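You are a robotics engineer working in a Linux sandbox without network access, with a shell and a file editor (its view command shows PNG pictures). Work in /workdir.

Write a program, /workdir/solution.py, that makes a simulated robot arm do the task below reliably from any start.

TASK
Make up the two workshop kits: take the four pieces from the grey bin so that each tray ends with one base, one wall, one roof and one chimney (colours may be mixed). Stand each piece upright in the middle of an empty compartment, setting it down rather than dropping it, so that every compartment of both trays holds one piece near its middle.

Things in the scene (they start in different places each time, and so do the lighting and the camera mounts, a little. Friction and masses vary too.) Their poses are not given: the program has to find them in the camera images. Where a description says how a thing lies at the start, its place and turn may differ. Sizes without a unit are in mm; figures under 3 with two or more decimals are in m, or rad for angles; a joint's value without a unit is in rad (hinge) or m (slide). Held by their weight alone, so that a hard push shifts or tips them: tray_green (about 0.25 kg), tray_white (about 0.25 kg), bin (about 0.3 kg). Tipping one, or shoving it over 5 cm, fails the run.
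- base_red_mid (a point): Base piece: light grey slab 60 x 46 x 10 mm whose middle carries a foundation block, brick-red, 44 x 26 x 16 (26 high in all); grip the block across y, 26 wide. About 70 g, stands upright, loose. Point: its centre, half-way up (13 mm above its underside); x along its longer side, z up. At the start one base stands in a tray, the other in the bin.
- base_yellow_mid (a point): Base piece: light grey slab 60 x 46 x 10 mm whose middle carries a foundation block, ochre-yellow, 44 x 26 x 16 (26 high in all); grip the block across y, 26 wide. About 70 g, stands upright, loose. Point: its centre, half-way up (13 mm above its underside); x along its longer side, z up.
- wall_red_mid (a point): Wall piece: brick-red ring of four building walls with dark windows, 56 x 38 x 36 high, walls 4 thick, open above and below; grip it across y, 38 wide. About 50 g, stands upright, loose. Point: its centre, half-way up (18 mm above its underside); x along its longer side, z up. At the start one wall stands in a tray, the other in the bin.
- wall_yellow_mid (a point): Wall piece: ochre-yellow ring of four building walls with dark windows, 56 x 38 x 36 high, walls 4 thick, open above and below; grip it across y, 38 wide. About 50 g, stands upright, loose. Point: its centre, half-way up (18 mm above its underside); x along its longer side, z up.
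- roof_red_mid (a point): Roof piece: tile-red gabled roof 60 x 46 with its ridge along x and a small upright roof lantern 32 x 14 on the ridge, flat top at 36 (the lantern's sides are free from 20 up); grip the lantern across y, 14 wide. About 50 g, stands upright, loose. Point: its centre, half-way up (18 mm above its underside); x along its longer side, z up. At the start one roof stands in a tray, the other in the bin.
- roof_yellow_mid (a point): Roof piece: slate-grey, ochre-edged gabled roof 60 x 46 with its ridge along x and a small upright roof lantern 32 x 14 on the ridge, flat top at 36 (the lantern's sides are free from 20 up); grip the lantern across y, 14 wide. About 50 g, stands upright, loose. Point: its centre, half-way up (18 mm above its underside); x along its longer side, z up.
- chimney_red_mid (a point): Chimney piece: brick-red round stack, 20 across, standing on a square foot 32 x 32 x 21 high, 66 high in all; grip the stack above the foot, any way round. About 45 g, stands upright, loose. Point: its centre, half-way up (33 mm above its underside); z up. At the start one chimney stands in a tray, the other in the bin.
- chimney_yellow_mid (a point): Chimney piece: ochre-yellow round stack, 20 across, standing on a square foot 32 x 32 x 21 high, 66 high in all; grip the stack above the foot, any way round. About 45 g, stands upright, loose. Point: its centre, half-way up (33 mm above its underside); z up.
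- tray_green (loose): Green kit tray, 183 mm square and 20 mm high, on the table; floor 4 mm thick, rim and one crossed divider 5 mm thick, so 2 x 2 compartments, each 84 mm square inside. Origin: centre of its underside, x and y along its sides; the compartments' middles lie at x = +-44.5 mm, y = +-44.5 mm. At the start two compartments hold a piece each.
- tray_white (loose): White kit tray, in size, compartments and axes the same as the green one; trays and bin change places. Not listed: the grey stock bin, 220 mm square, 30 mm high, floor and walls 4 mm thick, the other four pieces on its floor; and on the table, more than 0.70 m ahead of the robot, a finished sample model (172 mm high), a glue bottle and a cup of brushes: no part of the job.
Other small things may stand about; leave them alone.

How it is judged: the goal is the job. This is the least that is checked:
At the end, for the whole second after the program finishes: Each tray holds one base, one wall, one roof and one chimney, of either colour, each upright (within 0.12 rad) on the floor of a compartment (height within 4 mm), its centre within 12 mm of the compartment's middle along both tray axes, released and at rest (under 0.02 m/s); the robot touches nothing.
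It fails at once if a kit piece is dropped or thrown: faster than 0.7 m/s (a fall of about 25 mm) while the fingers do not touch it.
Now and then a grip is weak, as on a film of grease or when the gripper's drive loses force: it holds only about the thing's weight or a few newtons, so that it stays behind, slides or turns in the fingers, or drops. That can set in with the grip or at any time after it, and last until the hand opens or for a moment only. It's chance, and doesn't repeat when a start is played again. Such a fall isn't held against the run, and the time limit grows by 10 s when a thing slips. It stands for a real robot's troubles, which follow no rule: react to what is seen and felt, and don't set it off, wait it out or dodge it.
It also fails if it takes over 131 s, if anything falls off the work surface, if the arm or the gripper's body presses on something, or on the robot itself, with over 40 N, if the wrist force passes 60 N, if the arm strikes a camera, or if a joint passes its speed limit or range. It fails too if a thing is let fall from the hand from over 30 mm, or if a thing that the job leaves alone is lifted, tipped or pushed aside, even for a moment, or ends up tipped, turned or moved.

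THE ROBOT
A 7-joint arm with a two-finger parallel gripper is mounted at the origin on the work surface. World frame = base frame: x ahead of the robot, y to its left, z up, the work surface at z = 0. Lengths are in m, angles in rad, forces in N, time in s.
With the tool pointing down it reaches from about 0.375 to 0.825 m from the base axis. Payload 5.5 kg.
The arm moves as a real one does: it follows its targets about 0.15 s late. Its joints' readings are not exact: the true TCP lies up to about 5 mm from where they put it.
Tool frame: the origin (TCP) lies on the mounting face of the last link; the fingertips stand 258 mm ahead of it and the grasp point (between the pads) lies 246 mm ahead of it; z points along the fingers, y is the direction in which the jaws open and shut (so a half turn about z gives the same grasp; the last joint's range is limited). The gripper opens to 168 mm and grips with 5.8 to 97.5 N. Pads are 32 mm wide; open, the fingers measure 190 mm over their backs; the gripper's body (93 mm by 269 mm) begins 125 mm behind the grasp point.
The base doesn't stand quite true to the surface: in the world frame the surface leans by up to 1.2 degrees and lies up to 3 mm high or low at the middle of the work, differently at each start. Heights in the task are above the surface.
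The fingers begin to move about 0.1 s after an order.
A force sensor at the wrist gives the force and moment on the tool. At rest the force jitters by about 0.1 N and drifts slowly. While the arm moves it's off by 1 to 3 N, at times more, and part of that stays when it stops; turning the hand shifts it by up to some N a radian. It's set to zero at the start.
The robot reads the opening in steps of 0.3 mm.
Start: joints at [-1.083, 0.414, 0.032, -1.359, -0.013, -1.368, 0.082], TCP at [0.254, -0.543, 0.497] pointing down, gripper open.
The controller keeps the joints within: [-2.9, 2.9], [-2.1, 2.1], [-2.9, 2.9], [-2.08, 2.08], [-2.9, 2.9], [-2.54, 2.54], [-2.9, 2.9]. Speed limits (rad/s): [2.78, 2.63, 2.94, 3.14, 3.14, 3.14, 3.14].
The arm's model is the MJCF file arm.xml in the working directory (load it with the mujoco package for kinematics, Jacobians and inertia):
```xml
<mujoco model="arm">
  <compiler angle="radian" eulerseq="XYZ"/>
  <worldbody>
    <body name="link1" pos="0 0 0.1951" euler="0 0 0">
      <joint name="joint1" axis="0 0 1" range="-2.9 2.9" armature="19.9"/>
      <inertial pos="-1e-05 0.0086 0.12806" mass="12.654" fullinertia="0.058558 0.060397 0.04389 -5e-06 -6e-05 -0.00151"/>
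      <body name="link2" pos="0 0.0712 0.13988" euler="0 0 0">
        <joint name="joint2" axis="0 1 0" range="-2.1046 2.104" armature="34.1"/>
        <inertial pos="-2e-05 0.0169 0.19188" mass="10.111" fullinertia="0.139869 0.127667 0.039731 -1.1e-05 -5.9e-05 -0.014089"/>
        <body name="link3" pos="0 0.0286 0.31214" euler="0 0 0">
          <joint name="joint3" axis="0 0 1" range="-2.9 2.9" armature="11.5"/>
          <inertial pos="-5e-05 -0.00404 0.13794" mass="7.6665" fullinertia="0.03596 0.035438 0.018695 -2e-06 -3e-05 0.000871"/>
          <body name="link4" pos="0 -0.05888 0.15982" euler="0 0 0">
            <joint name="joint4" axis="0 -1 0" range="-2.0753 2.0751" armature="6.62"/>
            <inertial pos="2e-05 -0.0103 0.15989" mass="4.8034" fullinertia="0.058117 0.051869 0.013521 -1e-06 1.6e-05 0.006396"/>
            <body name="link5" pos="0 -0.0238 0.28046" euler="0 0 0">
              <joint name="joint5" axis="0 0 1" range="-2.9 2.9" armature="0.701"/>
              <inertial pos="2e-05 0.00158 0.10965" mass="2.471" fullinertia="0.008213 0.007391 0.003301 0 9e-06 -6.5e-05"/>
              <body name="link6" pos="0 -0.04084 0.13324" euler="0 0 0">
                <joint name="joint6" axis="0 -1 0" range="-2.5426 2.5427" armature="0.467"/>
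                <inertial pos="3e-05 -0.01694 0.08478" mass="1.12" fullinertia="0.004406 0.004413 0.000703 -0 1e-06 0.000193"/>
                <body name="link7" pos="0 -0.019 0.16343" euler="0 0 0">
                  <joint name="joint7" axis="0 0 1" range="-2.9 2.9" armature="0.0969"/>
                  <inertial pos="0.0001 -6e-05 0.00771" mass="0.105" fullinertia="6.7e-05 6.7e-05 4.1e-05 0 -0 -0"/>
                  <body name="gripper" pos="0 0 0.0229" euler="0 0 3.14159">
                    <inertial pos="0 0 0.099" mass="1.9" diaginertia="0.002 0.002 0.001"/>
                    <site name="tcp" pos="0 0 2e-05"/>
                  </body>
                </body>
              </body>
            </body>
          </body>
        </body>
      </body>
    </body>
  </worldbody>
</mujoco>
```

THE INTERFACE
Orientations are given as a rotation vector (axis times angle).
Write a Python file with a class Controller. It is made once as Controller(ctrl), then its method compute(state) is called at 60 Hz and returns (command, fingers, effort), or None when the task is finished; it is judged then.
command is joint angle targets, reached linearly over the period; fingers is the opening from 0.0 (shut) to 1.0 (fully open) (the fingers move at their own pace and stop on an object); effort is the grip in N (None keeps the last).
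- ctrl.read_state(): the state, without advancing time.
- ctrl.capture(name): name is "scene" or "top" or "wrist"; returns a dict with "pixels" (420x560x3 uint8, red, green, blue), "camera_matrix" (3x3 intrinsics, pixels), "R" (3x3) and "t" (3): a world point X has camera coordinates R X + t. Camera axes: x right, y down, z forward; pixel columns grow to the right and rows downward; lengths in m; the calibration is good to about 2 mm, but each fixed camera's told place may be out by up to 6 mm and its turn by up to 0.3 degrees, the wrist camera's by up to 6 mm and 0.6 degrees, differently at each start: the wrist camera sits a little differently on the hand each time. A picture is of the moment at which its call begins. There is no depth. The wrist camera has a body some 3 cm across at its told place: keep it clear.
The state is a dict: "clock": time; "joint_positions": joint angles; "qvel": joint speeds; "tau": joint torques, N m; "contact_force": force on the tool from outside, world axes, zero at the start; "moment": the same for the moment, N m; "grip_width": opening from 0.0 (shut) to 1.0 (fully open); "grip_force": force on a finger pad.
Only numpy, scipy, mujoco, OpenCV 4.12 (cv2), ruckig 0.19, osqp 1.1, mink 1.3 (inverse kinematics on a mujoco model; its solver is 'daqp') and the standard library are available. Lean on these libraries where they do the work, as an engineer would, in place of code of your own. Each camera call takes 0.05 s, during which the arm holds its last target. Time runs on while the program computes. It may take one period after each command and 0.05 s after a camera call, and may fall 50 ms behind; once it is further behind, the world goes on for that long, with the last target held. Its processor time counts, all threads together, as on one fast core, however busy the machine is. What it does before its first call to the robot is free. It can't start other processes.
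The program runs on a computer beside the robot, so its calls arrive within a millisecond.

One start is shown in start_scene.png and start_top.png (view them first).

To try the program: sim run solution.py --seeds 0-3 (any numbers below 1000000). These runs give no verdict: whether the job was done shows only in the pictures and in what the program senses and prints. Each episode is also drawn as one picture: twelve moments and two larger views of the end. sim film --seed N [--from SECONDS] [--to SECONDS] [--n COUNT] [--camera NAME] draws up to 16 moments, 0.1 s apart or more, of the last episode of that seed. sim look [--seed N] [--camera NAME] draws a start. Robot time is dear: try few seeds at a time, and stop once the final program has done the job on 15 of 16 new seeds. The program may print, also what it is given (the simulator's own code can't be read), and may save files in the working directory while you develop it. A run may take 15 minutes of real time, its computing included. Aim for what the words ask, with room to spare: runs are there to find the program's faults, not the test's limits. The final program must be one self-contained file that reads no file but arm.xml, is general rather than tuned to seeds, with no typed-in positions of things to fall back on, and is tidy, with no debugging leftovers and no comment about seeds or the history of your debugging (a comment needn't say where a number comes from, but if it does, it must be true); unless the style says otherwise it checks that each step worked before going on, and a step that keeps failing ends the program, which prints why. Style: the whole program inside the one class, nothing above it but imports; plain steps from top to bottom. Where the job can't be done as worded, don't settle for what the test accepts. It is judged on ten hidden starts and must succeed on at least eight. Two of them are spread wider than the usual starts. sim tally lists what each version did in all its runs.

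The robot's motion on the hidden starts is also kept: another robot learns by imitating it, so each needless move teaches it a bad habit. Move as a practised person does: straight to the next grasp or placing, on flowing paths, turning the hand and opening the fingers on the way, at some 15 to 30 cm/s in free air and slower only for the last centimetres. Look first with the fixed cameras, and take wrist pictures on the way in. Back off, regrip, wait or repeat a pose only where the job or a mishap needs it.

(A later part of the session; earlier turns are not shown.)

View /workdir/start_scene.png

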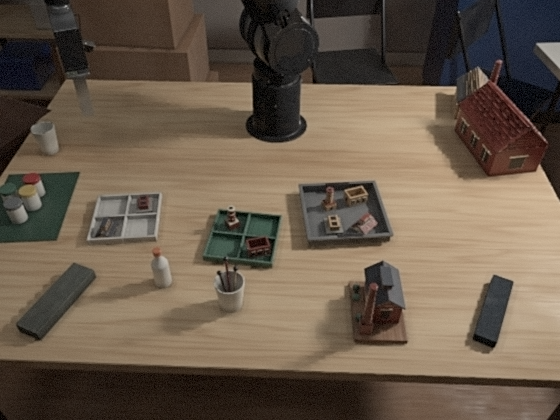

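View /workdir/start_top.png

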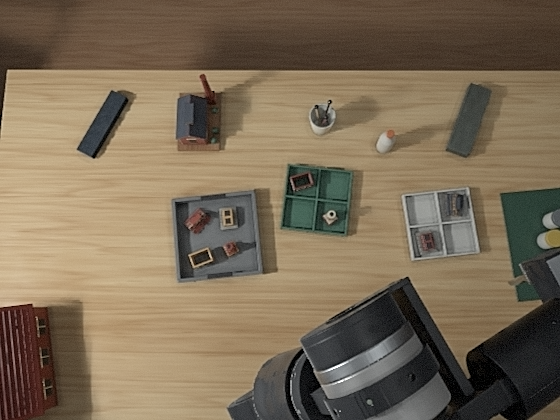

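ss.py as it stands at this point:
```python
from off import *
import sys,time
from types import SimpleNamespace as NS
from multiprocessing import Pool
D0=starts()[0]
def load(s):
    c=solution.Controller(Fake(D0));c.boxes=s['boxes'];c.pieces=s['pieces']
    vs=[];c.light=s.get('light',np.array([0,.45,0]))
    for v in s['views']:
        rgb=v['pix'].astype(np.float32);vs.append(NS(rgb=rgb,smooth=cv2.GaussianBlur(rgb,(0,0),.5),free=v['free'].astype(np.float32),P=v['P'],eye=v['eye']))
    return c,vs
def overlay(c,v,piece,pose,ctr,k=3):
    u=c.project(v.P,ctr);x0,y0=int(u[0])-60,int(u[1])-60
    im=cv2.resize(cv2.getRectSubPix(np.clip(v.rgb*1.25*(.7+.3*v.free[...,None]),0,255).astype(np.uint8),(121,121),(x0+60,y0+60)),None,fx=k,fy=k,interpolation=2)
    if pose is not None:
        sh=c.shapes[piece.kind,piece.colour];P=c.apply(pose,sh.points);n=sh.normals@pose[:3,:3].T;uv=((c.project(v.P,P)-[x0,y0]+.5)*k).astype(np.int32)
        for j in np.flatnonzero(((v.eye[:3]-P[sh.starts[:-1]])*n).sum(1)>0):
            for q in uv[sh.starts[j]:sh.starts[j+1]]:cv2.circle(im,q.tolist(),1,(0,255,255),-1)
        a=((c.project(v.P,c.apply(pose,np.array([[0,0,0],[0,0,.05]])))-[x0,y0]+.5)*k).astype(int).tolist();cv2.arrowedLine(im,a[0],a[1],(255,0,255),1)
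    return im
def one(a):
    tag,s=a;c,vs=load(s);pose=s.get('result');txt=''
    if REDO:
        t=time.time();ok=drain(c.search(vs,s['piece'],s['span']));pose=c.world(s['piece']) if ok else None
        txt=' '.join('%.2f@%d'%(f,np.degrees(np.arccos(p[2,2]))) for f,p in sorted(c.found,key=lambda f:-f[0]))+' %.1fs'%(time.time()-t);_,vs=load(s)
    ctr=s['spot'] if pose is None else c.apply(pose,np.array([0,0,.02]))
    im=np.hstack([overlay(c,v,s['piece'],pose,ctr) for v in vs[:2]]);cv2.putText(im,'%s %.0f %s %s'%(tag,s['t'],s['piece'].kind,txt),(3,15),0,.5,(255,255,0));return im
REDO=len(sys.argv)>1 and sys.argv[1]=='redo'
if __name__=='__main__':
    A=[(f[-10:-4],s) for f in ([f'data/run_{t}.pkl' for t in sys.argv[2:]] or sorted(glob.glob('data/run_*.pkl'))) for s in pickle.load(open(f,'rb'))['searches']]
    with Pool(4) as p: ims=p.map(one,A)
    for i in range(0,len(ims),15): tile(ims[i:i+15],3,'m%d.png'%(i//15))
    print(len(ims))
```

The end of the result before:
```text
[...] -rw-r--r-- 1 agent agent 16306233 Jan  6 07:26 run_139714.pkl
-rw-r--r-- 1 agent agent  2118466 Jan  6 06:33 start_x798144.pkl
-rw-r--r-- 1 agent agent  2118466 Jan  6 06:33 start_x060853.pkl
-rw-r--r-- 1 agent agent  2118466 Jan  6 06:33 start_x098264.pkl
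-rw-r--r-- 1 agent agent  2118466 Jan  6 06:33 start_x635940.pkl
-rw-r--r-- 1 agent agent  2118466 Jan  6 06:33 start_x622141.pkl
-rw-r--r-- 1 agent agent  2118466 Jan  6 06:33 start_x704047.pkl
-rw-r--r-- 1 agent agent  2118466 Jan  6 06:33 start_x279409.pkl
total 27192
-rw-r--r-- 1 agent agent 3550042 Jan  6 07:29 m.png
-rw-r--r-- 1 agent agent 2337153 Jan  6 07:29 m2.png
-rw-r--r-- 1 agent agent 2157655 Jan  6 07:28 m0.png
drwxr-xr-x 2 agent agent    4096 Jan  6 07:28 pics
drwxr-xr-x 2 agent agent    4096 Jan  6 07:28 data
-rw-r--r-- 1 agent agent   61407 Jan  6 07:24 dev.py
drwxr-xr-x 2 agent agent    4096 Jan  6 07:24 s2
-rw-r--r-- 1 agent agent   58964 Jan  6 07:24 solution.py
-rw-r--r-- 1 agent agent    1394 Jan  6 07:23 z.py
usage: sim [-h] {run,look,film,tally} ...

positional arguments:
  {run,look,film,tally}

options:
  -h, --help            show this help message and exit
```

```bash
cd /workdir && grep -rl "left alone\|film_60" /tmp/bash_jobs.*/*/stdout | xargs ls -lt | head -5; for f in $(grep -rl "film_60_18" /tmp/bash_jobs.*/*/stdout); do echo $f; head -c 5000 $f; done; sim run --help; sim tally --help
```

```text
total 27192
-rw-r--r-- 1 agent agent 3550042 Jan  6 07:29 m.png
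-rw-r--r-- 1 agent agent 2337153 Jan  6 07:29 m2.png
-rw-r--r-- 1 agent agent 2157655 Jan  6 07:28 m0.png
drwxr-xr-x 2 agent agent    4096 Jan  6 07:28 pics
usage: sim run [-h] [--seeds SEEDS] [--film] program

positional arguments:
  program

options:
  -h, --help     show this help message and exit
  --seeds SEEDS
  --film
usage: sim tally [-h] [program]

positional arguments:
  program

options:
  -h, --help  show this help message and exit
```

```bash
cd /workdir && cat > z4.py <<'E'
import pickle,glob,cv2,numpy as np,sys
out=[]
for f in sorted(glob.glob('data/run_*.pkl')):
    d=pickle.load(open(f,'rb'))
    t=[p['pixels'] for p in d['pics'] if p['name']=='top']
    a,b=t[0],t[-1]
    df=np.clip(cv2.absdiff(a,b).astype(int)*4,0,255).astype(np.uint8)
    r=np.hstack([b,df]).copy(); cv2.putText(r,f[9:15]+' %.0fs'%d['rec'][-1][0]['clock'],(5,20),0,.7,(255,0,0),2)
    out.append(r)
m=np.vstack([np.hstack(out[i:i+2]) for i in range(0,6,2)])
cv2.imwrite('m.png',m[...,::-1])
E
python z4.py
```

View /workdir/m.png

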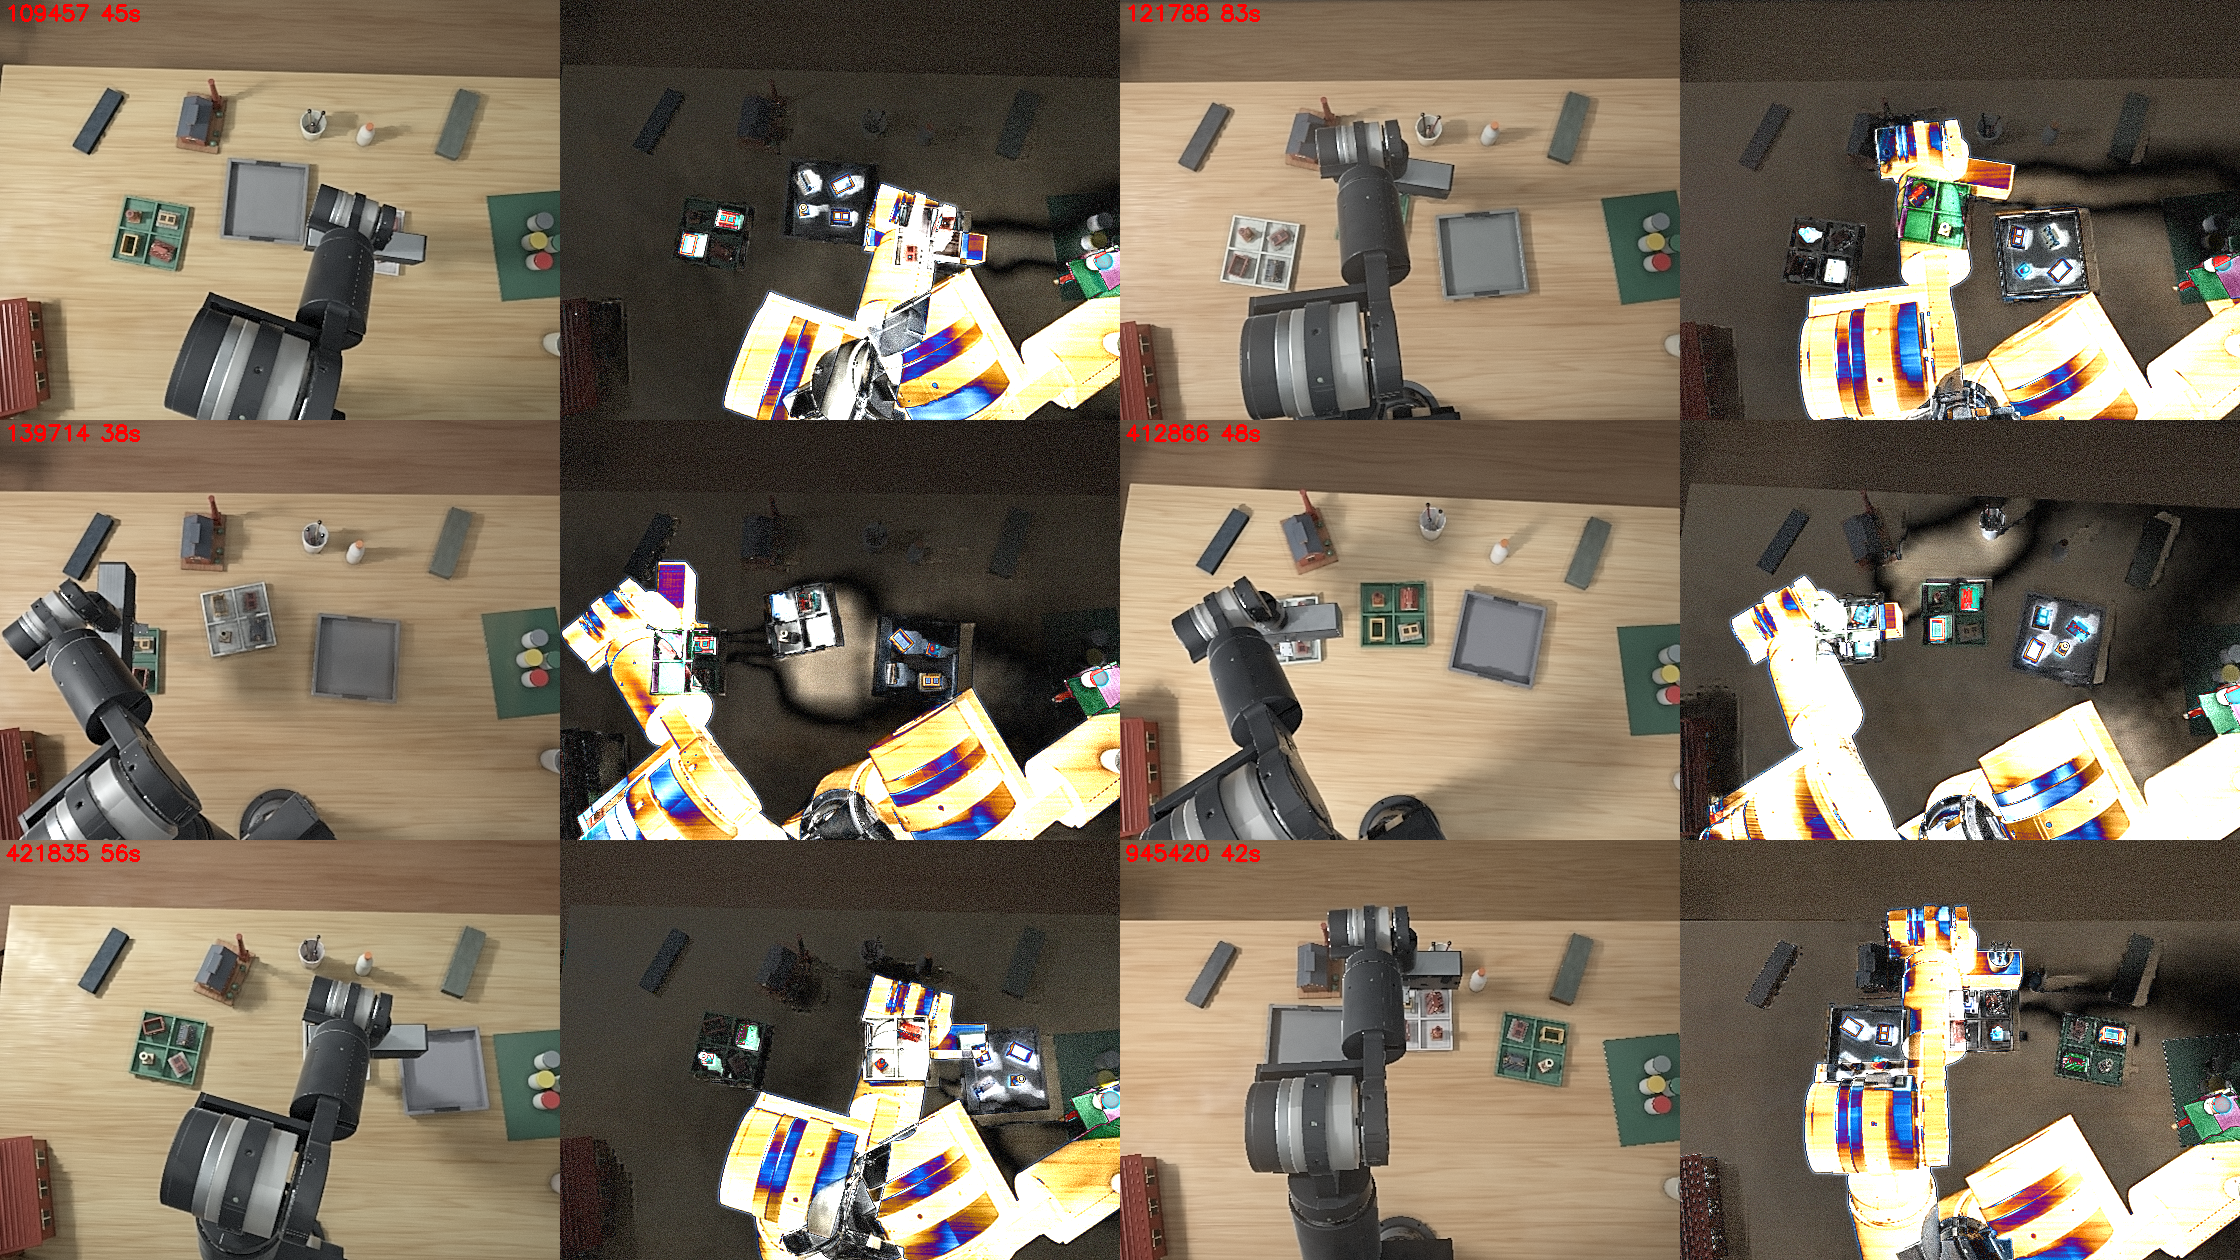

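```bash
cd /workdir && cat data/run_121788.txt | cut -c1-190; cat > z5.py <<'E'
import pickle,glob,cv2,numpy as np,sys
d=pickle.load(open('data/run_121788.pkl','rb'))
t=[p['pixels'] for p in d['pics'] if p['name']=='top']
m=np.vstack([cv2.resize(x[70:320,60:440],None,fx=3.5,fy=3.5,interpolation=cv2.INTER_CUBIC) for x in (t[0],t[-1])])
cv2.imwrite('m.png',m[...,::-1])
E
python z5.py
```

View /workdir/m.png

```text
0.00 calib [ 0.002  -0.0026 -0.0025] 1.00
0.00 box green 1.28 [(1.0), (0.97720987)] [0.566  0.0766 0.0001]
0.00 box white 1.64 [(1.0), (0.9243748)] [0.4558 0.3874 0.0001]
0.00 box bin 1.15 [(1.0), (0.9583333)] [ 0.4457 -0.2184  0.0003]
1.04 grasp 0 1 0.02 0.01 10.00 [ 0.3945 -0.1669  0.0463 -1.1329  0.      0.    ]
2.88 refit bin [-0.009  -0.0043  0.0049] [ 0.4367 -0.2227  0.0051] [0.2338 0.1096] 1.00
2.88 piece chimney yellow bin [ 2.     -2.0499] [-45.5     52.9501] fit 0.79 seen 1.00
2.88 grasp 0 1 0.02 0.01 10.00 [ 0.3877 -0.1729  0.0512 -1.1329  0.      0.    ]
7.06 refit white [-0.011  -0.0104  0.002 ] [0.4448 0.377  0.0021] [0.1449 0.059 ] 0.99
8.44 touch True -4.32
8.66 piece base red white [-2.7936  0.4425] [ 47.2064 -44.5575] fit 0.72 seen 1.00
9.03 refit white [ 0.0001  0.0002 -0.001 ] [0.445  0.3773 0.0011] [0.516 0.172] 0.99
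9.03 piece chimney yellow white [ 0.1203 -1.4091] [44.6766 43.1638] fit 0.64 seen 0.81
9.03 grasp 0 0 0.04 0.01 10.00 [ 0.385  -0.2713  0.0294 -0.8744  0.0012 -0.0044]
11.62 refit bin [0.0004 0.0001 0.0003] [ 0.4371 -0.2225  0.0055] [0.4586 0.2762] 1.03
11.69 piece wall yellow bin [1.0302 1.9846] [-53.9698 -43.0154] fit 0.80 seen 1.00
11.69 grasp 0 0 0.04 0.01 10.00 [ 0.3863 -0.269   0.0301 -0.8054  0.0021 -0.0091]
14.07 INJECT
14.09 INJECT
14.11 INJECT
14.12 INJECT
14.14 INJECT
14.16 INJECT
14.18 INJECT
14.38 MISHAP wall
15.07 refit bin [-0.0004 -0.0001  0.0016] [ 0.4367 -0.2226  0.0071] [0.83   0.2638] 1.00
15.14 piece wall yellow bin [-28.4348 -14.9081] [-26.1539  68.0266] fit 0.73 seen 0.70
15.14 refit bin [-0.0001 -0.0001 -0.0002] [ 0.4367 -0.2227  0.0069] [1.0798 0.2757] 1.00
15.16 piece roof yellow bin [-1.5931 -1.5691] [ 43.4069 -39.0691] fit 0.70 seen 1.00
15.18 piece base yellow bin [1.2601 0.642 ] [48.7601 58.142 ] fit 0.73 seen 1.00
15.18 grasp 0 0 0.04 0.01 0.27 [ 0.4064 -0.1565  0.0311 -0.7844  0.0099 -0.0167]
15.18 grasp 1 0 0.04 0.01 2.90 [ 0.4064 -0.1565  0.0311 -0.7844  0.0099 -0.0167]
15.19 refit bin [-0.0001 -0.0001 -0.0003] [ 0.4366 -0.2228  0.0066] [1.1789 0.3425] 1.01
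15.26 piece wall yellow bin [0. 0.] [-26.1539  68.0266] fit 0.73 seen 0.73
15.26 grasp 0 0 0.04 0.01 0.27 [ 0.4063 -0.1566  0.0308 -0.7845  0.0103 -0.0188]
15.26 grasp 1 0 0.04 0.01 2.90 [ 0.4063 -0.1566  0.0308 -0.7845  0.0103 -0.0188]
18.74 refit green [-0.0107 -0.0063 -0.001 ] [ 0.5554  0.0704 -0.001 ] [0.121  0.0238] 1.01
19.93 touch True 3.02
20.14 piece roof red green [1.9846 1.0302] [41.9846 48.5302] fit 0.76 seen 1.00
20.48 refit green [-0.0004  0.0004  0.0013] [0.555  0.0708 0.0004] [0.3479 0.3274] 1.04
20.54 piece wall yellow green [ 1.     -0.0003] [-44.3167  44.3793] fit 0.76 seen 1.00
20.54 piece chimney red green [3.0341 0.2588] [-46.9659 -39.7412] fit 0.63 seen 0.94
20.54 grasp 0 4 0.01 0.01 4.50 [ 0.4831 -0.2587  0.0339  0.5224  0.0208  0.0051]
22.43 refit bin [ 0.0015  0.0012 -0.001 ] [ 0.438  -0.2216  0.0056] [1.1797 0.3411] 1.00
22.49 piece roof yellow bin [-0.4384  0.8988] [ 42.9685 -38.1703] fit 0.70 seen 0.89
22.49 grasp 0 4 0.01 0.01 0.00 [ 0.4841 -0.2566  0.0329  0.4514  0.0211  0.0036]
22.49 grasp 1 4 0.01 0.01 4.50 [ 0.4841 -0.2566  0.0329  0.4514  0.0211  0.0036]
24.32 MISHAP roof
24.93 refit bin [ 0.0001 -0.0002 -0.0004] [ 0.4382 -0.2218  0.0052] [1.1248 0.375 ] 0.97
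24.99 piece roof yellow bin [-9.7865  3.6069] [ 32.4431 -34.4154] fit 0.72 seen 0.87
24.99 refit bin [0.     0.0001 0.0002] [ 0.4382 -0.2217  0.0054] [1.0731 0.4067] 0.97
25.01 piece base yellow bin [0. 0.] [48.7601 58.142 ] fit 0.76 seen 1.00
25.01 grasp 0 4 0.01 0.01 0.00 [ 0.4733 -0.2537  0.033  -0.0046  0.0187 -0.0072]
25.01 grasp 1 4 0.01 0.01 4.50 [ 0.4733 -0.2537  0.033  -0.0046  0.0187 -0.0072]
25.02 refit bin [ 0.     -0.     -0.0001] [ 0.4382 -0.2218  0.0053] [1.0145 0.4438] 0.97
25.09 piece roof yellow bin [0. 0.] [ 32.4431 -34.4154] fit 0.71 seen 0.88
25.09 grasp 0 4 0.01 0.01 4.50 [ 0.4733 -0.2537  0.033  -0.0048  0.0177 -0.0078]
27.34 MISHAP roof
27.86 refit bin [ 0.      0.0001 -0.    ] [ 0.4382 -0.2216  0.0053] [1.0603 0.4469] 1.02
27.93 piece roof yellow bin [ 1.9233 -1.1407] [ 30.0131 -34.3188] fit 0.76 seen 0.83
27.93 refit bin [-0.      0.      0.0001] [ 0.4382 -0.2216  0.0054] [1.0986 0.4495] 1.02
27.94 piece base yellow bin [0. 0.] [48.7601 58.142 ] fit 0.80 seen 1.00
27.94 grasp 0 4 0.01 0.01 4.50 [ 0.471  -0.2536  0.033  -0.0042  0.0191 -0.0079]
27.96 refit bin [-0.0001 -0.0001  0.0001] [ 0.4382 -0.2217  0.0054] [1.1508 0.4531] 1.02
28.02 piece roof yellow bin [0. 0.] [ 30.0131 -34.3188] fit 0.76 seen 0.83
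28.02 grasp 0 4 0.01 0.01 4.50 [ 0.471  -0.2537  0.033  -0.0041  0.0201 -0.008 ]
32.06 refit white [ 0.0003 -0.001  -0.0017] [ 0.4453  0.3763 -0.0007] [0.5852 0.2105] 0.96
33.21 touch True 1.54
33.42 piece wall red white [-1.2601 -0.642 ] [-43.7601  46.858 ] fit 0.62 seen 1.00
33.74 refit white [-0.0001  0.0006 -0.0002] [ 0.4452  0.3769 -0.0009] [0.7415 0.3427] 1.00
33.81 piece roof yellow white [-0.0004 -1.    ] [-44.1735 -45.2746] fit 0.66 seen 0.65
33.81 grasp 0 1 0.03 0.01 4.00 [ 0.4832 -0.1602  0.022  -0.1768  0.0184 -0.0113]
35.84 refit bin [-0.0012 -0.0005  0.    ] [ 0.4369 -0.2221  0.0055] [1.1488 0.4523] 0.99
35.91 piece base yellow bin [0. 0.] [48.7601 58.142 ] fit 0.79 seen 1.00
35.91 grasp 0 1 0.03 0.01 4.00 [ 0.482  -0.1607  0.0221 -0.1776  0.0183 -0.0113]
38.02 INJECT
38.04 INJECT
38.06 INJECT
38.08 INJECT
38.09 INJECT
38.11 INJECT
38.12 INJECT
38.14 INJECT
38.34 MISHAP base
39.02 refit green [ 0.0017  0.0006 -0.0021] [ 0.5566  0.0714 -0.0017] [0.4096 0.3207] 1.00
39.09 piece base yellow green [-9.753  30.0812] [  -4.4816 -116.1897] fit 0.26 seen 0.99
40.46 refit green [ 0.0002  0.0027 -0.0036] [ 0.5568  0.0741 -0.0053] [0.6708 0.808 ] 0.86
40.52 piece base yellow green [-6.7367 32.0565] [  -1.4653 -114.2145] fit 0.28 seen 1.00
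41.61 refit green [ 0.0002  0.0008 -0.0003] [ 0.557   0.0749 -0.0056] [0.8507 1.4622] 0.89
41.61 refit green [-0.0017 -0.0047  0.0043] [ 0.5552  0.0702 -0.0013] [0.8884 1.3386] 1.00
41.61 refit bin [ 0.     -0.0007  0.0007] [ 0.437  -0.2229  0.0061] [1.187  0.5212] 1.01
41.61 refit bin [-0.0007 -0.0017  0.0005] [ 0.4362 -0.2245  0.0066] [1.2126 0.5573] 0.95
41.61 piece chimney red green [0. 0.] [-46.9659 -39.7412] fit 0.78 seen 1.00
46.81 search base yellow [((0.56), 162), ((0.4), 131), ((0.32), 175), ((0.31), 161)] [ 0.5357 -0.0431  0.0225] [-0.0155 -0.3146 -0.9491]
46.86 grasp 27 0 0.06 0.01 7.64 [ 0.5363 -0.0422  0.0227 -1.7     0.7283  0.0503]
51.54 righting [ 0.4369 -0.2454  0.0298  0.7996 -0.5236  0.    ] -2.09
55.19 touch True 5.36
57.51 refit bin [ 0.003   0.003  -0.0017] [ 0.4392 -0.2215  0.005 ] [1.2048 0.5589] 1.03
58.59 refit bin [-0. -0. -0.] [ 0.4392 -0.2215  0.0049] [1.2    0.5726] 1.03
58.59 refit bin [-0.0009 -0.0007  0.0006] [ 0.4383 -0.2222  0.0055] [1.1872 0.5901] 1.00
63.79 search base yellow [((0.74), 125), ((0.74), 126), ((0.64), 126), ((0.58), 124)] [ 0.4334 -0.2482  0.0356] [ 0.6409  0.5095 -0.5742]
63.81 grasp 1 0 0.06 0.01 0.00 [ 0.4349 -0.2471  0.0295  0.6663  0.8734 -0.0169]
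63.83 grasp 2 0 0.06 0.01 6.87 [ 0.4349 -0.2471  0.0295  0.6663  0.8734 -0.0169]
68.69 righting [ 0.4376 -0.2256  0.0207 -1.7781 -0.9599  0.    ] -1.31
73.58 touch True 1.22
76.66 refit bin [-0.007   0.0007 -0.0008] [ 0.4313 -0.2215  0.0047] [1.2259 0.5852] 1.01
76.72 piece base yellow bin [ 1.1155 -3.4287] [ 1.8638 -1.5475] fit 0.79 seen 1.00
76.72 refit bin [-0. -0.  0.] [ 0.4313 -0.2216  0.0048] [1.2571 0.5841] 1.01
76.72 grasp 0 1 0.03 0.01 4.00 [ 0.4336 -0.2228  0.0227 -0.2037  0.0194 -0.0144]
77.89 refit bin [0.001  0.0001 0.0007] [ 0.4323 -0.2215  0.0055] [1.3089 0.6334] 1.03
77.96 piece base yellow bin [0. 0.] [ 1.8638 -1.5475] fit 0.75 seen 1.00
77.96 grasp 0 1 0.03 0.01 4.00 [ 0.4347 -0.2227  0.0234 -0.2023  0.0202 -0.0154]
80.66 refit green [ 0.0014  0.0022 -0.    ] [ 0.5566  0.0724 -0.0013] [0.9593 1.3264] 1.00
81.74 touch True 1.49
82.29 refit green [-0.0029  0.0004  0.0008] [ 0.5537  0.0728 -0.0005] [0.9676 1.3226] 1.00
82.36 piece base yellow green [ 4.     -0.0113] [ 48.8906 -44.9025] fit 0.76 seen 0.84
```

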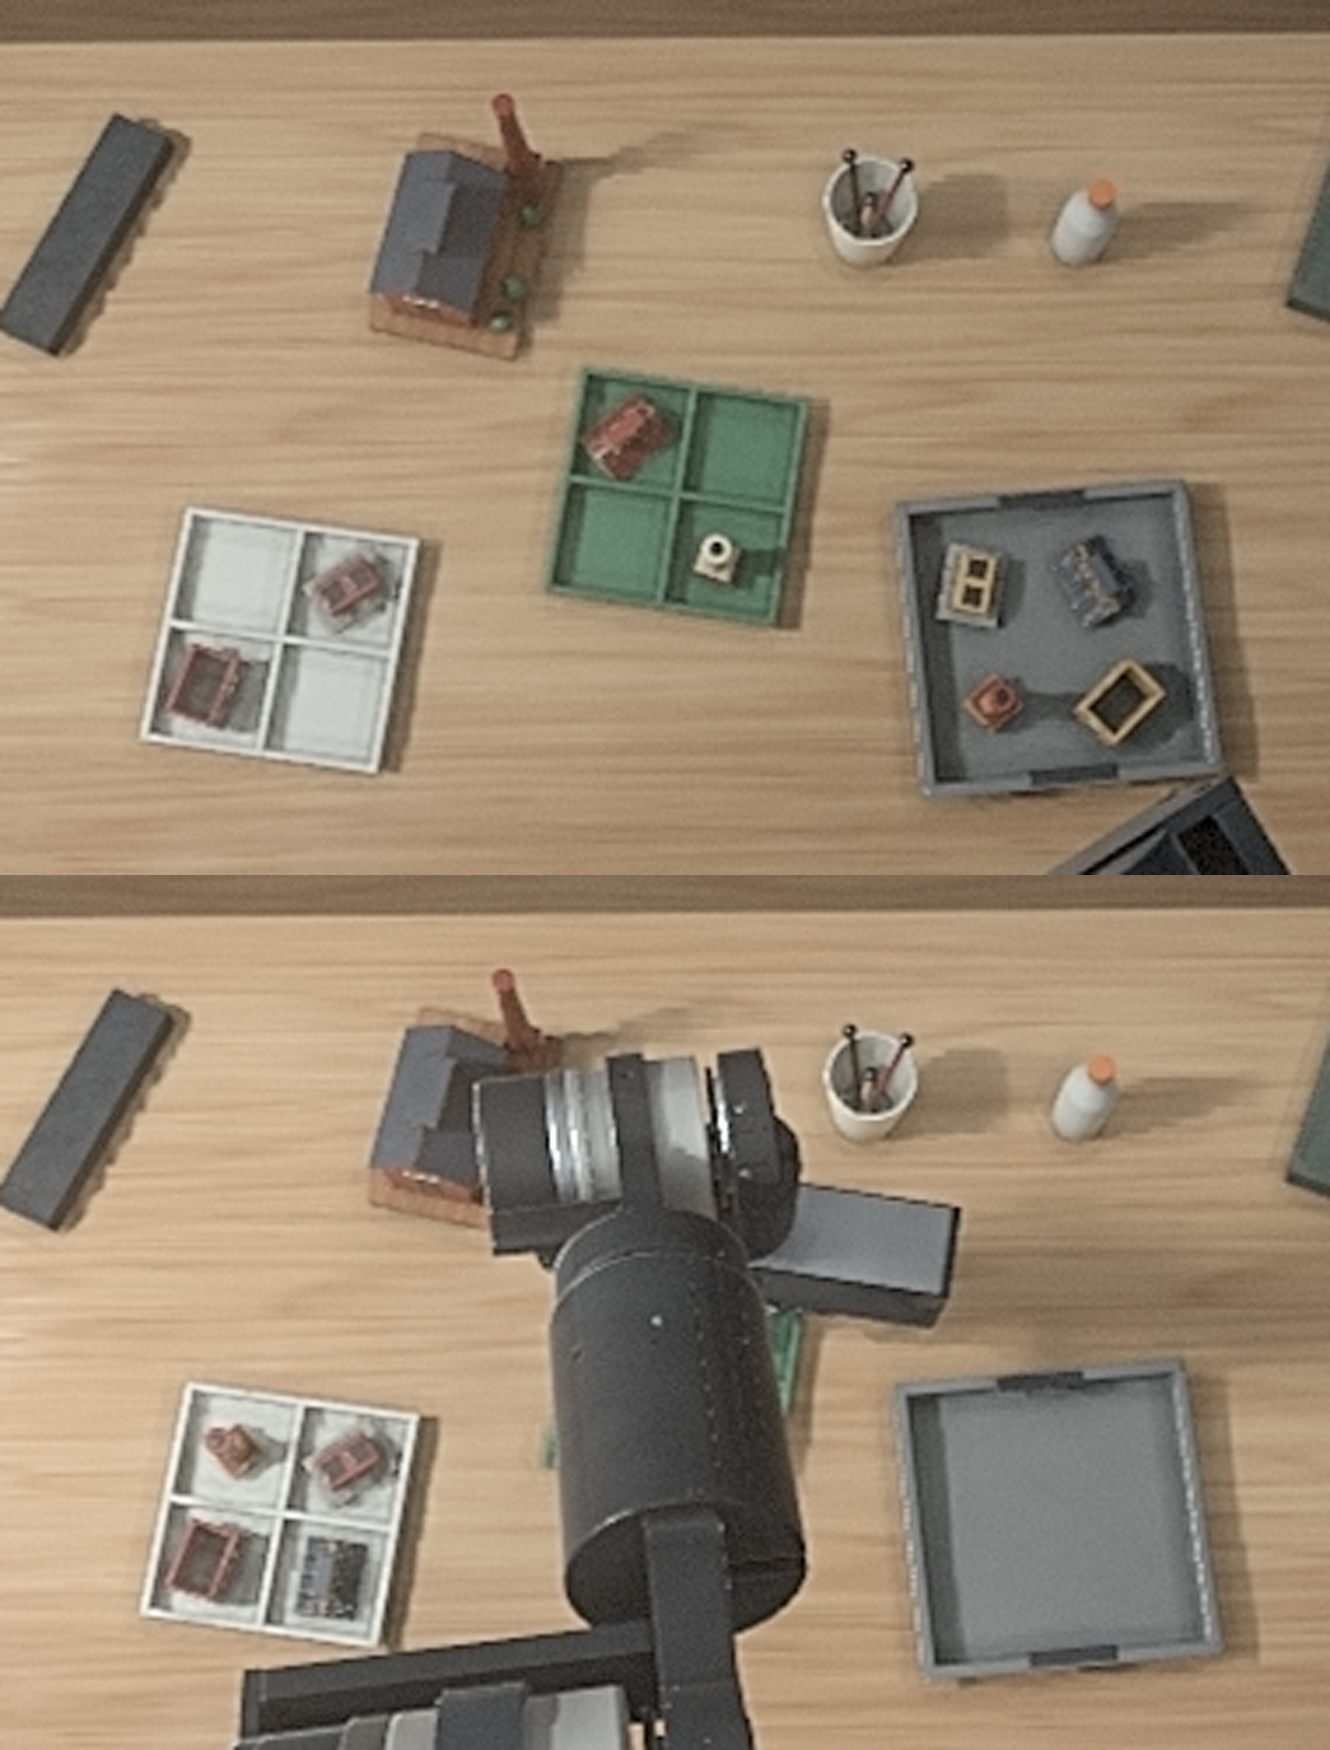

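```bash
cd /workdir && cat tr.py; python tr.py 121788 22.9 24.5 3; echo; python tr.py 121788 25.6 29.6 4; grep -h MISHAP -B3 data/run_*.txt | grep -v INJECT | grep -B1 MISHAP | cut -c1-120
```

```text
from lib import *
import sys
r=pickle.load(open('data/run_%s.pkl'%sys.argv[1],'rb'))
for st,h,g,o,q in r['rec'][::int(sys.argv[4]) if len(sys.argv)>4 else 2]:
    if float(sys.argv[2])<st['clock']<float(sys.argv[3]): print('%.2f'%st['clock'],(h[:3]*1000).round(1),((g-h)[:3]*1000).round(1),'yaw %.2f'%h[3],st['contact_force'].round(1),'w %.1f %.1f f %.1f'%(o*1000,st['grip_width']*168,st['grip_force']))
22.94 [ 485.5 -257.3   68.2] [ -1.    0.8 -13.8] yaw 0.46 [-1.5  0.3  0.9] w 24.0 24.1 f 0.0
22.99 [ 485.9 -257.5   65.2] [ -1.5   1.  -15.8] yaw 0.46 [-1.7 -0.1  1.1] w 24.0 24.1 f 0.0
23.04 [ 485.7 -257.5   61. ] [ -1.4   0.9 -16.6] yaw 0.45 [-1.8  0.1  0.9] w 24.0 24.1 f 0.0
23.09 [ 485.2 -257.2   55.9] [ -1.    0.7 -16.3] yaw 0.45 [-2.1  0.1  1.4] w 24.0 24.1 f 0.0
23.14 [ 484.6 -257.    50.4] [ -0.5   0.4 -14.6] yaw 0.45 [-1.4  0.6  0.7] w 24.0 24.1 f 0.0
23.19 [ 484.  -256.8   45. ] [  0.1   0.1 -11.3] yaw 0.45 [-1.7  0.3  0.2] w 24.0 24.1 f 0.0
23.24 [ 483.5 -256.5   40.1] [ 0.6 -0.1 -7.2] yaw 0.45 [-2.5  1.2 -0.7] w 24.0 24.1 f 0.0
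23.29 [ 482.9 -256.3   36.2] [ 1.1 -0.3 -3.4] yaw 0.45 [-2.3  0.2 -0.7] w 24.0 24.1 f 0.0
23.34 [ 482.7 -256.2   33.7] [ 1.4 -0.4 -0.9] yaw 0.45 [-2.3  0.3 -0.9] w 24.0 24.1 f 0.0
23.39 [ 482.8 -256.3   32.6] [ 1.3 -0.3  0.3] yaw 0.45 [-2.1  0.5 -0.7] w 0.0 24.1 f 0.0
23.44 [ 483.2 -256.5   32.4] [ 0.9 -0.1  0.5] yaw 0.45 [-1.7  0.7  0.3] w 0.0 24.1 f 0.0
23.49 [ 483.6 -256.6   32.4] [0.5 0.  0.5] yaw 0.45 [-1.9  0.1  0.3] w 0.0 21.6 f 0.0
23.54 [ 483.7 -256.7   32.4] [0.3 0.1 0.5] yaw 0.45 [-2.2  1.   1. ] w 0.0 14.0 f 15.3
23.59 [ 483.8 -256.8   32.4] [0.3 0.1 0.5] yaw 0.45 [-1.9  0.4  0. ] w 0.0 14.0 f 13.0
23.64 [ 483.9 -256.8   32.4] [0.2 0.2 0.5] yaw 0.45 [-2.   0.5 -0.2] w 0.0 14.0 f 13.0
23.69 [ 483.9 -256.7   32.3] [0.2 0.1 1.1] yaw 0.45 [-1.8  0.3 -0.2] w 0.0 14.0 f 13.0
23.74 [ 483.9 -256.8   32.3] [0.2 0.2 2.9] yaw 0.45 [-2.   0.4 -0. ] w 0.0 14.0 f 13.0
23.79 [ 483.9 -256.8   32.3] [0.2 0.1 6.6] yaw 0.45 [-1.9  0.3 -0.1] w 0.0 14.0 f 13.0
23.84 [ 484.  -256.8   32.6] [ 0.1  0.2 12. ] yaw 0.45 [-2.   0.4 -1.2] w 0.0 14.0 f 13.0
23.89 [ 483.5 -256.7   33.7] [ 0.5  0.1 18.5] yaw 0.45 [-0.8 -0.6 -2.1] w 0.0 14.0 f 13.0
23.94 [ 481.5 -255.9   36.6] [ 2.6 -0.7 24.9] yaw 0.45 [-2.2  0.5 -3. ] w 0.0 14.0 f 13.0
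23.99 [ 480.4 -255.6   42. ] [ 3.7 -1.  29.8] yaw 0.45 [-3.   0.7 -2.5] w 0.0 14.0 f 13.0
24.04 [ 480.7 -256.    49.8] [ 3.3 -0.6 32.3] yaw 0.45 [-1.9  0.4 -2.1] w 0.0 14.0 f 13.0
24.09 [ 481.8 -256.7   59.3] [ 2.3  0.1 32.6] yaw 0.45 [-2.1 -0.  -1.6] w 0.0 14.0 f 13.0
24.14 [ 482.6 -257.4   69.6] [ 1.3  1.4 30.8] yaw 0.45 [-1.5  0.1 -0.8] w 0.0 14.0 f 13.0
24.19 [ 483.4 -257.7   79.9] [ 0.3  3.5 27. ] yaw 0.45 [-1.7  0.2  0.4] w 0.0 14.0 f 9.8
24.24 [ 483.9 -257.7   89.7] [-0.8  7.2 21.7] yaw 0.45 [-1.8  0.4  0.2] w 0.0 14.0 f 3.8
24.29 [ 484.4 -257.2   98.2] [-2.1 12.3 15.8] yaw 0.45 [-1.3 -0.3  1.7] w 0.0 14.0 f 3.4
24.34 [ 484.4 -255.2  105. ] [-2.5 12.7  9.5] yaw 0.45 [-1.5 -0.   1.7] w 32.0 6.2 f 0.0
24.39 [ 484.2 -251.7  109.9] [-2.3  9.2  5.1] yaw 0.44 [-2.6 -0.   0.6] w 32.0 2.2 f 0.0
24.44 [ 485.  -248.2  113.6] [-3.   5.8  3.2] yaw 0.44 [-1.3  0.8  1.6] w 32.0 2.0 f 0.0
24.49 [ 485.3 -245.6  115.8] [-3.3  3.1  4.6] yaw 0.44 [-1.5  1.1  0.8] w 32.0 8.4 f 0.0

25.66 [ 478.7 -248.5  144.7] [ -4.4  -4.5 -22.6] yaw 0.12 [-1.5  0.   1.2] w 32.0 32.0 f 0.0
25.73 [ 478.4 -249.8  138.7] [ -4.3  -3.5 -28.7] yaw 0.07 [-1.6  0.1  0.8] w 32.0 32.0 f 0.0
25.79 [ 478.  -250.7  129.7] [ -4.   -2.8 -31.5] yaw 0.03 [-1.   0.5  0.8] w 32.0 32.0 f 0.0
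25.86 [ 477.5 -250.8  118.5] [ -3.5  -2.7 -30. ] yaw 0.01 [-1.7  0.6  0.3] w 32.0 32.0 f 0.0
25.93 [ 476.7 -250.7  106.8] [ -2.7  -2.7 -25. ] yaw 0.00 [-1.5  0.8 -0.3] w 32.0 32.0 f 0.0
25.99 [ 475.9 -250.5   96.2] [ -1.9  -2.9 -19.6] yaw -0.00 [-1.5  1.2 -0.3] w 32.0 32.0 f 0.0
26.06 [ 475.6 -250.9   87.7] [ -1.7  -2.6 -16.7] yaw -0.00 [-1.4  1.   0.5] w 32.0 32.0 f 0.0
26.12 [ 475.5 -251.5   80.8] [ -1.6  -2.  -16. ] yaw -0.00 [-1.   0.6  0.9] w 32.0 32.0 f 0.0
26.19 [ 475.5 -252.2   74.6] [ -1.7  -1.3 -16.4] yaw -0.00 [-1.9  0.6  0.4] w 32.0 32.0 f 0.0
26.26 [ 475.3 -252.8   68.3] [ -1.7  -0.8 -16.8] yaw -0.00 [-1.7  0.1  0.8] w 32.0 32.0 f 0.0
26.32 [ 475.  -253.1   61.6] [ -1.5  -0.5 -16.8] yaw -0.00 [-1.7  0.5  0.3] w 32.0 32.0 f 0.0
26.39 [ 474.5 -253.3   54.6] [ -1.1  -0.4 -16. ] yaw -0.00 [-1.2  0.5 -0.4] w 32.0 32.0 f 0.0
26.46 [ 474.  -253.4   47.6] [ -0.6  -0.3 -13.1] yaw -0.00 [-0.7  0.4  0. ] w 32.0 32.0 f 0.0
26.52 [ 473.4 -253.3   41.1] [-0.1 -0.4 -8.1] yaw -0.00 [-1.1  1.1 -0.7] w 32.0 32.0 f 0.0
26.59 [ 472.7 -253.2   36.2] [ 0.6 -0.6 -3.2] yaw -0.00 [-1.3  1.2 -0.4] w 32.0 32.0 f 0.0
26.66 [ 472.4 -253.2   33.5] [ 1.  -0.6 -0.5] yaw -0.00 [-1.5  0.4 -0.9] w 0.0 32.0 f 0.0
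26.73 [ 472.7 -253.4   32.8] [ 0.6 -0.3  0.2] yaw -0.00 [-1.8  0.7 -0.4] w 0.0 32.0 f 0.0
26.79 [ 473.2 -253.6   32.8] [ 0.1 -0.1  0.2] yaw -0.00 [-1.1  0.3  0.2] w 0.0 27.2 f 0.0
26.86 [ 473.4 -253.7   32.8] [-0.1 -0.1  0.2] yaw -0.00 [-1.4  1.3  0. ] w 0.0 15.1 f 0.0
26.93 [ 473.5 -253.8   32.8] [-0.1  0.   0.2] yaw -0.00 [-1.3  0.5 -0.3] w 0.0 14.0 f 13.0
26.99 [ 473.5 -253.7   32.8] [-0.2 -0.   0.5] yaw -0.00 [-1.2  0.5  0. ] w 0.0 14.0 f 13.0
27.06 [ 473.5 -253.7   32.7] [-0.2 -0.   2.6] yaw -0.00 [-0.9  0.3  1.3] w 0.0 14.0 f 13.0
27.12 [ 473.5 -253.7   32.8] [-0.2 -0.   7.9] yaw -0.00 [-1.4  0.6 -0.2] w 0.0 14.0 f 4.0
27.19 [ 473.4 -253.7   33.4] [-0.1 -0.  16.2] yaw -0.00 [ 0.6  0.1 -1.4] w 0.0 14.0 f 3.8
27.26 [ 470.7 -252.8   36.5] [ 2.6 -1.  25.1] yaw -0.00 [-1.7  1.3 -2.8] w 0.0 14.0 f 3.8
27.32 [ 469.4 -252.6   44.1] [ 4.  -1.2 31.2] yaw -0.01 [-2.1  0.8 -2.2] w 0.0 11.5 f 0.0
27.39 [ 470.6 -253.5   55.8] [ 2.8 -0.2 19.8] yaw -0.00 [-2.   0.1 -0.1] w 32.0 2.8 f 0.0
27.46 [ 473.1 -254.9   67.3] [ 0.3  1.2 10.3] yaw -0.00 [-1.3  0.2  1.8] w 32.0 1.7 f 0.0
27.52 [ 474.8 -255.3   74.6] [-1.3  1.6  7.5] yaw -0.00 [-0.9  0.3  1.8] w 32.0 11.5 f 0.0
27.59 [ 474.2 -254.7   78.2] [-0.6  1.1  9.3] yaw -0.00 [-1.7  0.5  0.5] w 32.0 24.4 f 0.0
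27.66 [ 472.9 -253.9   81. ] [ 0.8  0.3 11. ] yaw -0.00 [-1.8  0.5 -1.1] w 32.0 30.3 f 0.0
27.73 [ 472.5 -253.6   84.7] [ 1.3 -0.1  9.4] yaw -0.00 [-1.1  0.6 -0.7] w 32.0 31.7 f 0.0
27.79 [ 473.1 -253.8   88.9] [0.7 0.2 5.4] yaw -0.01 [-1.1  0.5 -0. ] w 32.0 32.0 f 0.0
27.86 [ 473.9 -254.1   92.2] [-0.1  0.4  2.1] yaw -0.01 [-1.5  0.4  1. ] w 32.0 32.0 f 0.0
28.02 [ 473.8 -253.8   94.2] [-0.8  0.3 -0.8] yaw -0.01 [-1.6  0.6 -0.2] w 32.0 32.0 f 0.0
28.09 [ 473.7 -253.8   94.2] [-1.8  0.4 -4.4] yaw -0.01 [-1.4  0.6 -0.1] w 32.0 32.0 f 0.0
28.16 [ 473.7 -253.8   94.2] [ -2.    0.4 -10.1] yaw -0.00 [-1.   0.5  0.2] w 32.0 32.0 f 0.0
28.23 [ 473.9 -253.8   93.3] [ -2.2   0.5 -15.6] yaw -0.00 [-0.7  0.7  1.4] w 32.0 32.0 f 0.0
28.29 [ 474.4 -253.9   89.3] [ -2.7   0.5 -17.9] yaw -0.00 [-1.2  0.6  1.9] w 32.0 32.0 f 0.0
28.36 [ 473.7 -253.4   82.7] [ -2.   -0.1 -17.6] yaw -0.00 [-1.2  0.4  1.2] w 32.0 32.0 f 0.0
28.43 [ 472.6 -252.7   75.1] [ -1.1  -0.7 -16.5] yaw -0.00 [-1.6  1.  -0.2] w 32.0 32.0 f 0.0
28.49 [ 471.8 -252.7   67.6] [ -0.4  -0.9 -15.7] yaw -0.00 [-1.8  0.1 -0.7] w 32.0 32.0 f 0.0
28.56 [ 471.5 -252.7   60.4] [ -0.2  -0.9 -15.2] yaw -0.00 [-1.5  1.2 -0.4] w 32.0 32.0 f 0.0
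28.62 [ 471.3 -252.8   53.6] [ -0.2  -0.8 -14.6] yaw -0.00 [-1.7  1.1 -0.5] w 32.0 32.0 f 0.0
28.69 [ 471.2 -253.    47.1] [ -0.2  -0.7 -12.4] yaw -0.00 [-1.8  0.4 -0.6] w 32.0 32.0 f 0.0
28.76 [ 471.  -252.9   41. ] [ 0.  -0.7 -7.8] yaw -0.00 [-1.1  0.8 -0.1] w 32.0 32.0 f 0.0
28.82 [ 470.5 -252.7   36.2] [ 0.5 -0.9 -3.2] yaw -0.00 [-1.3  1.  -1.1] w 32.0 32.0 f 0.0
28.89 [ 470.2 -252.7   33.6] [ 0.8 -1.  -0.6] yaw -0.00 [-1.3  0.5 -0.6] w 0.0 32.0 f 0.0
28.96 [ 470.6 -252.9   32.8] [ 0.4 -0.8  0.2] yaw -0.00 [-1.4  0.7 -0.5] w 0.0 32.0 f 0.0
29.02 [ 471.1 -253.2   32.9] [-0.1 -0.5  0.1] yaw -0.00 [-1.   0.3 -0. ] w 0.0 29.5 f 0.0
29.09 [ 471.2 -253.4   32.9] [-0.2 -0.3  0.2] yaw -0.00 [-1.2  0.5  0. ] w 0.0 18.5 f 0.0
29.16 [ 471.2 -253.6   32.8] [-0.2 -0.1  0.2] yaw -0.00 [-1.2  0.4 -0.3] w 0.0 14.0 f 13.0
29.23 [ 471.2 -253.6   32.9] [-0.2 -0.   0.3] yaw -0.00 [-1.4  0.6  0.3] w 0.0 14.0 f 13.0
29.29 [ 471.1 -253.7   32.8] [-0.1 -0.   1.8] yaw -0.00 [-1.4  0.4  0.3] w 0.0 14.0 f 13.0
29.36 [ 471.2 -253.6   32.8] [-0.2 -0.   6.2] yaw -0.00 [-1.4  0.4  0.1] w 0.0 14.0 f 13.0
29.43 [ 471.3 -253.7   33.1] [-0.3  0.  13.9] yaw -0.00 [-0.1 -0.2 -1.5] w 0.0 14.0 f 13.0
29.49 [ 469.1 -252.9   35.4] [ 1.9 -0.8 23. ] yaw -0.00 [-1.5  0.6 -2.6] w 0.0 14.0 f 13.0
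29.56 [ 467.  -252.4   41.8] [ 4.  -1.3 30.1] yaw -0.00 [-2.6  0.2 -2.5] w 0.0 14.0 f 13.0
12.57 MISHAP wall
--
36.57 MISHAP base
--
14.38 MISHAP wall
--
22.49 grasp 1 4 0.01 0.01 4.50 [ 0.4841 -0.2566  0.0329  0.4514  0.0211  0.0036]
24.32 MISHAP roof
--
25.09 grasp 0 4 0.01 0.01 4.50 [ 0.4733 -0.2537  0.033  -0.0048  0.0177 -0.0078]
27.34 MISHAP roof
--
38.34 MISHAP base
--
14.02 MISHAP wall
--
28.77 MISHAP roof
--
19.77 MISHAP roof
--
37.60 MISHAP base
--
38.47 grasp 0 1 0.03 0.01 4.00 [ 0.5027  0.1989  0.0114  0.1546  0.0074 -0.0057]
40.70 MISHAP base
--
41.42 grasp 0 1 0.03 0.01 4.00 [ 0.5027  0.1965  0.0123  0.1563  0.0151 -0.0197]
42.95 MISHAP base
--
14.88 MISHAP wall
--
34.11 MISHAP roof
--
23.69 MISHAP roof
--
34.66 MISHAP base
```

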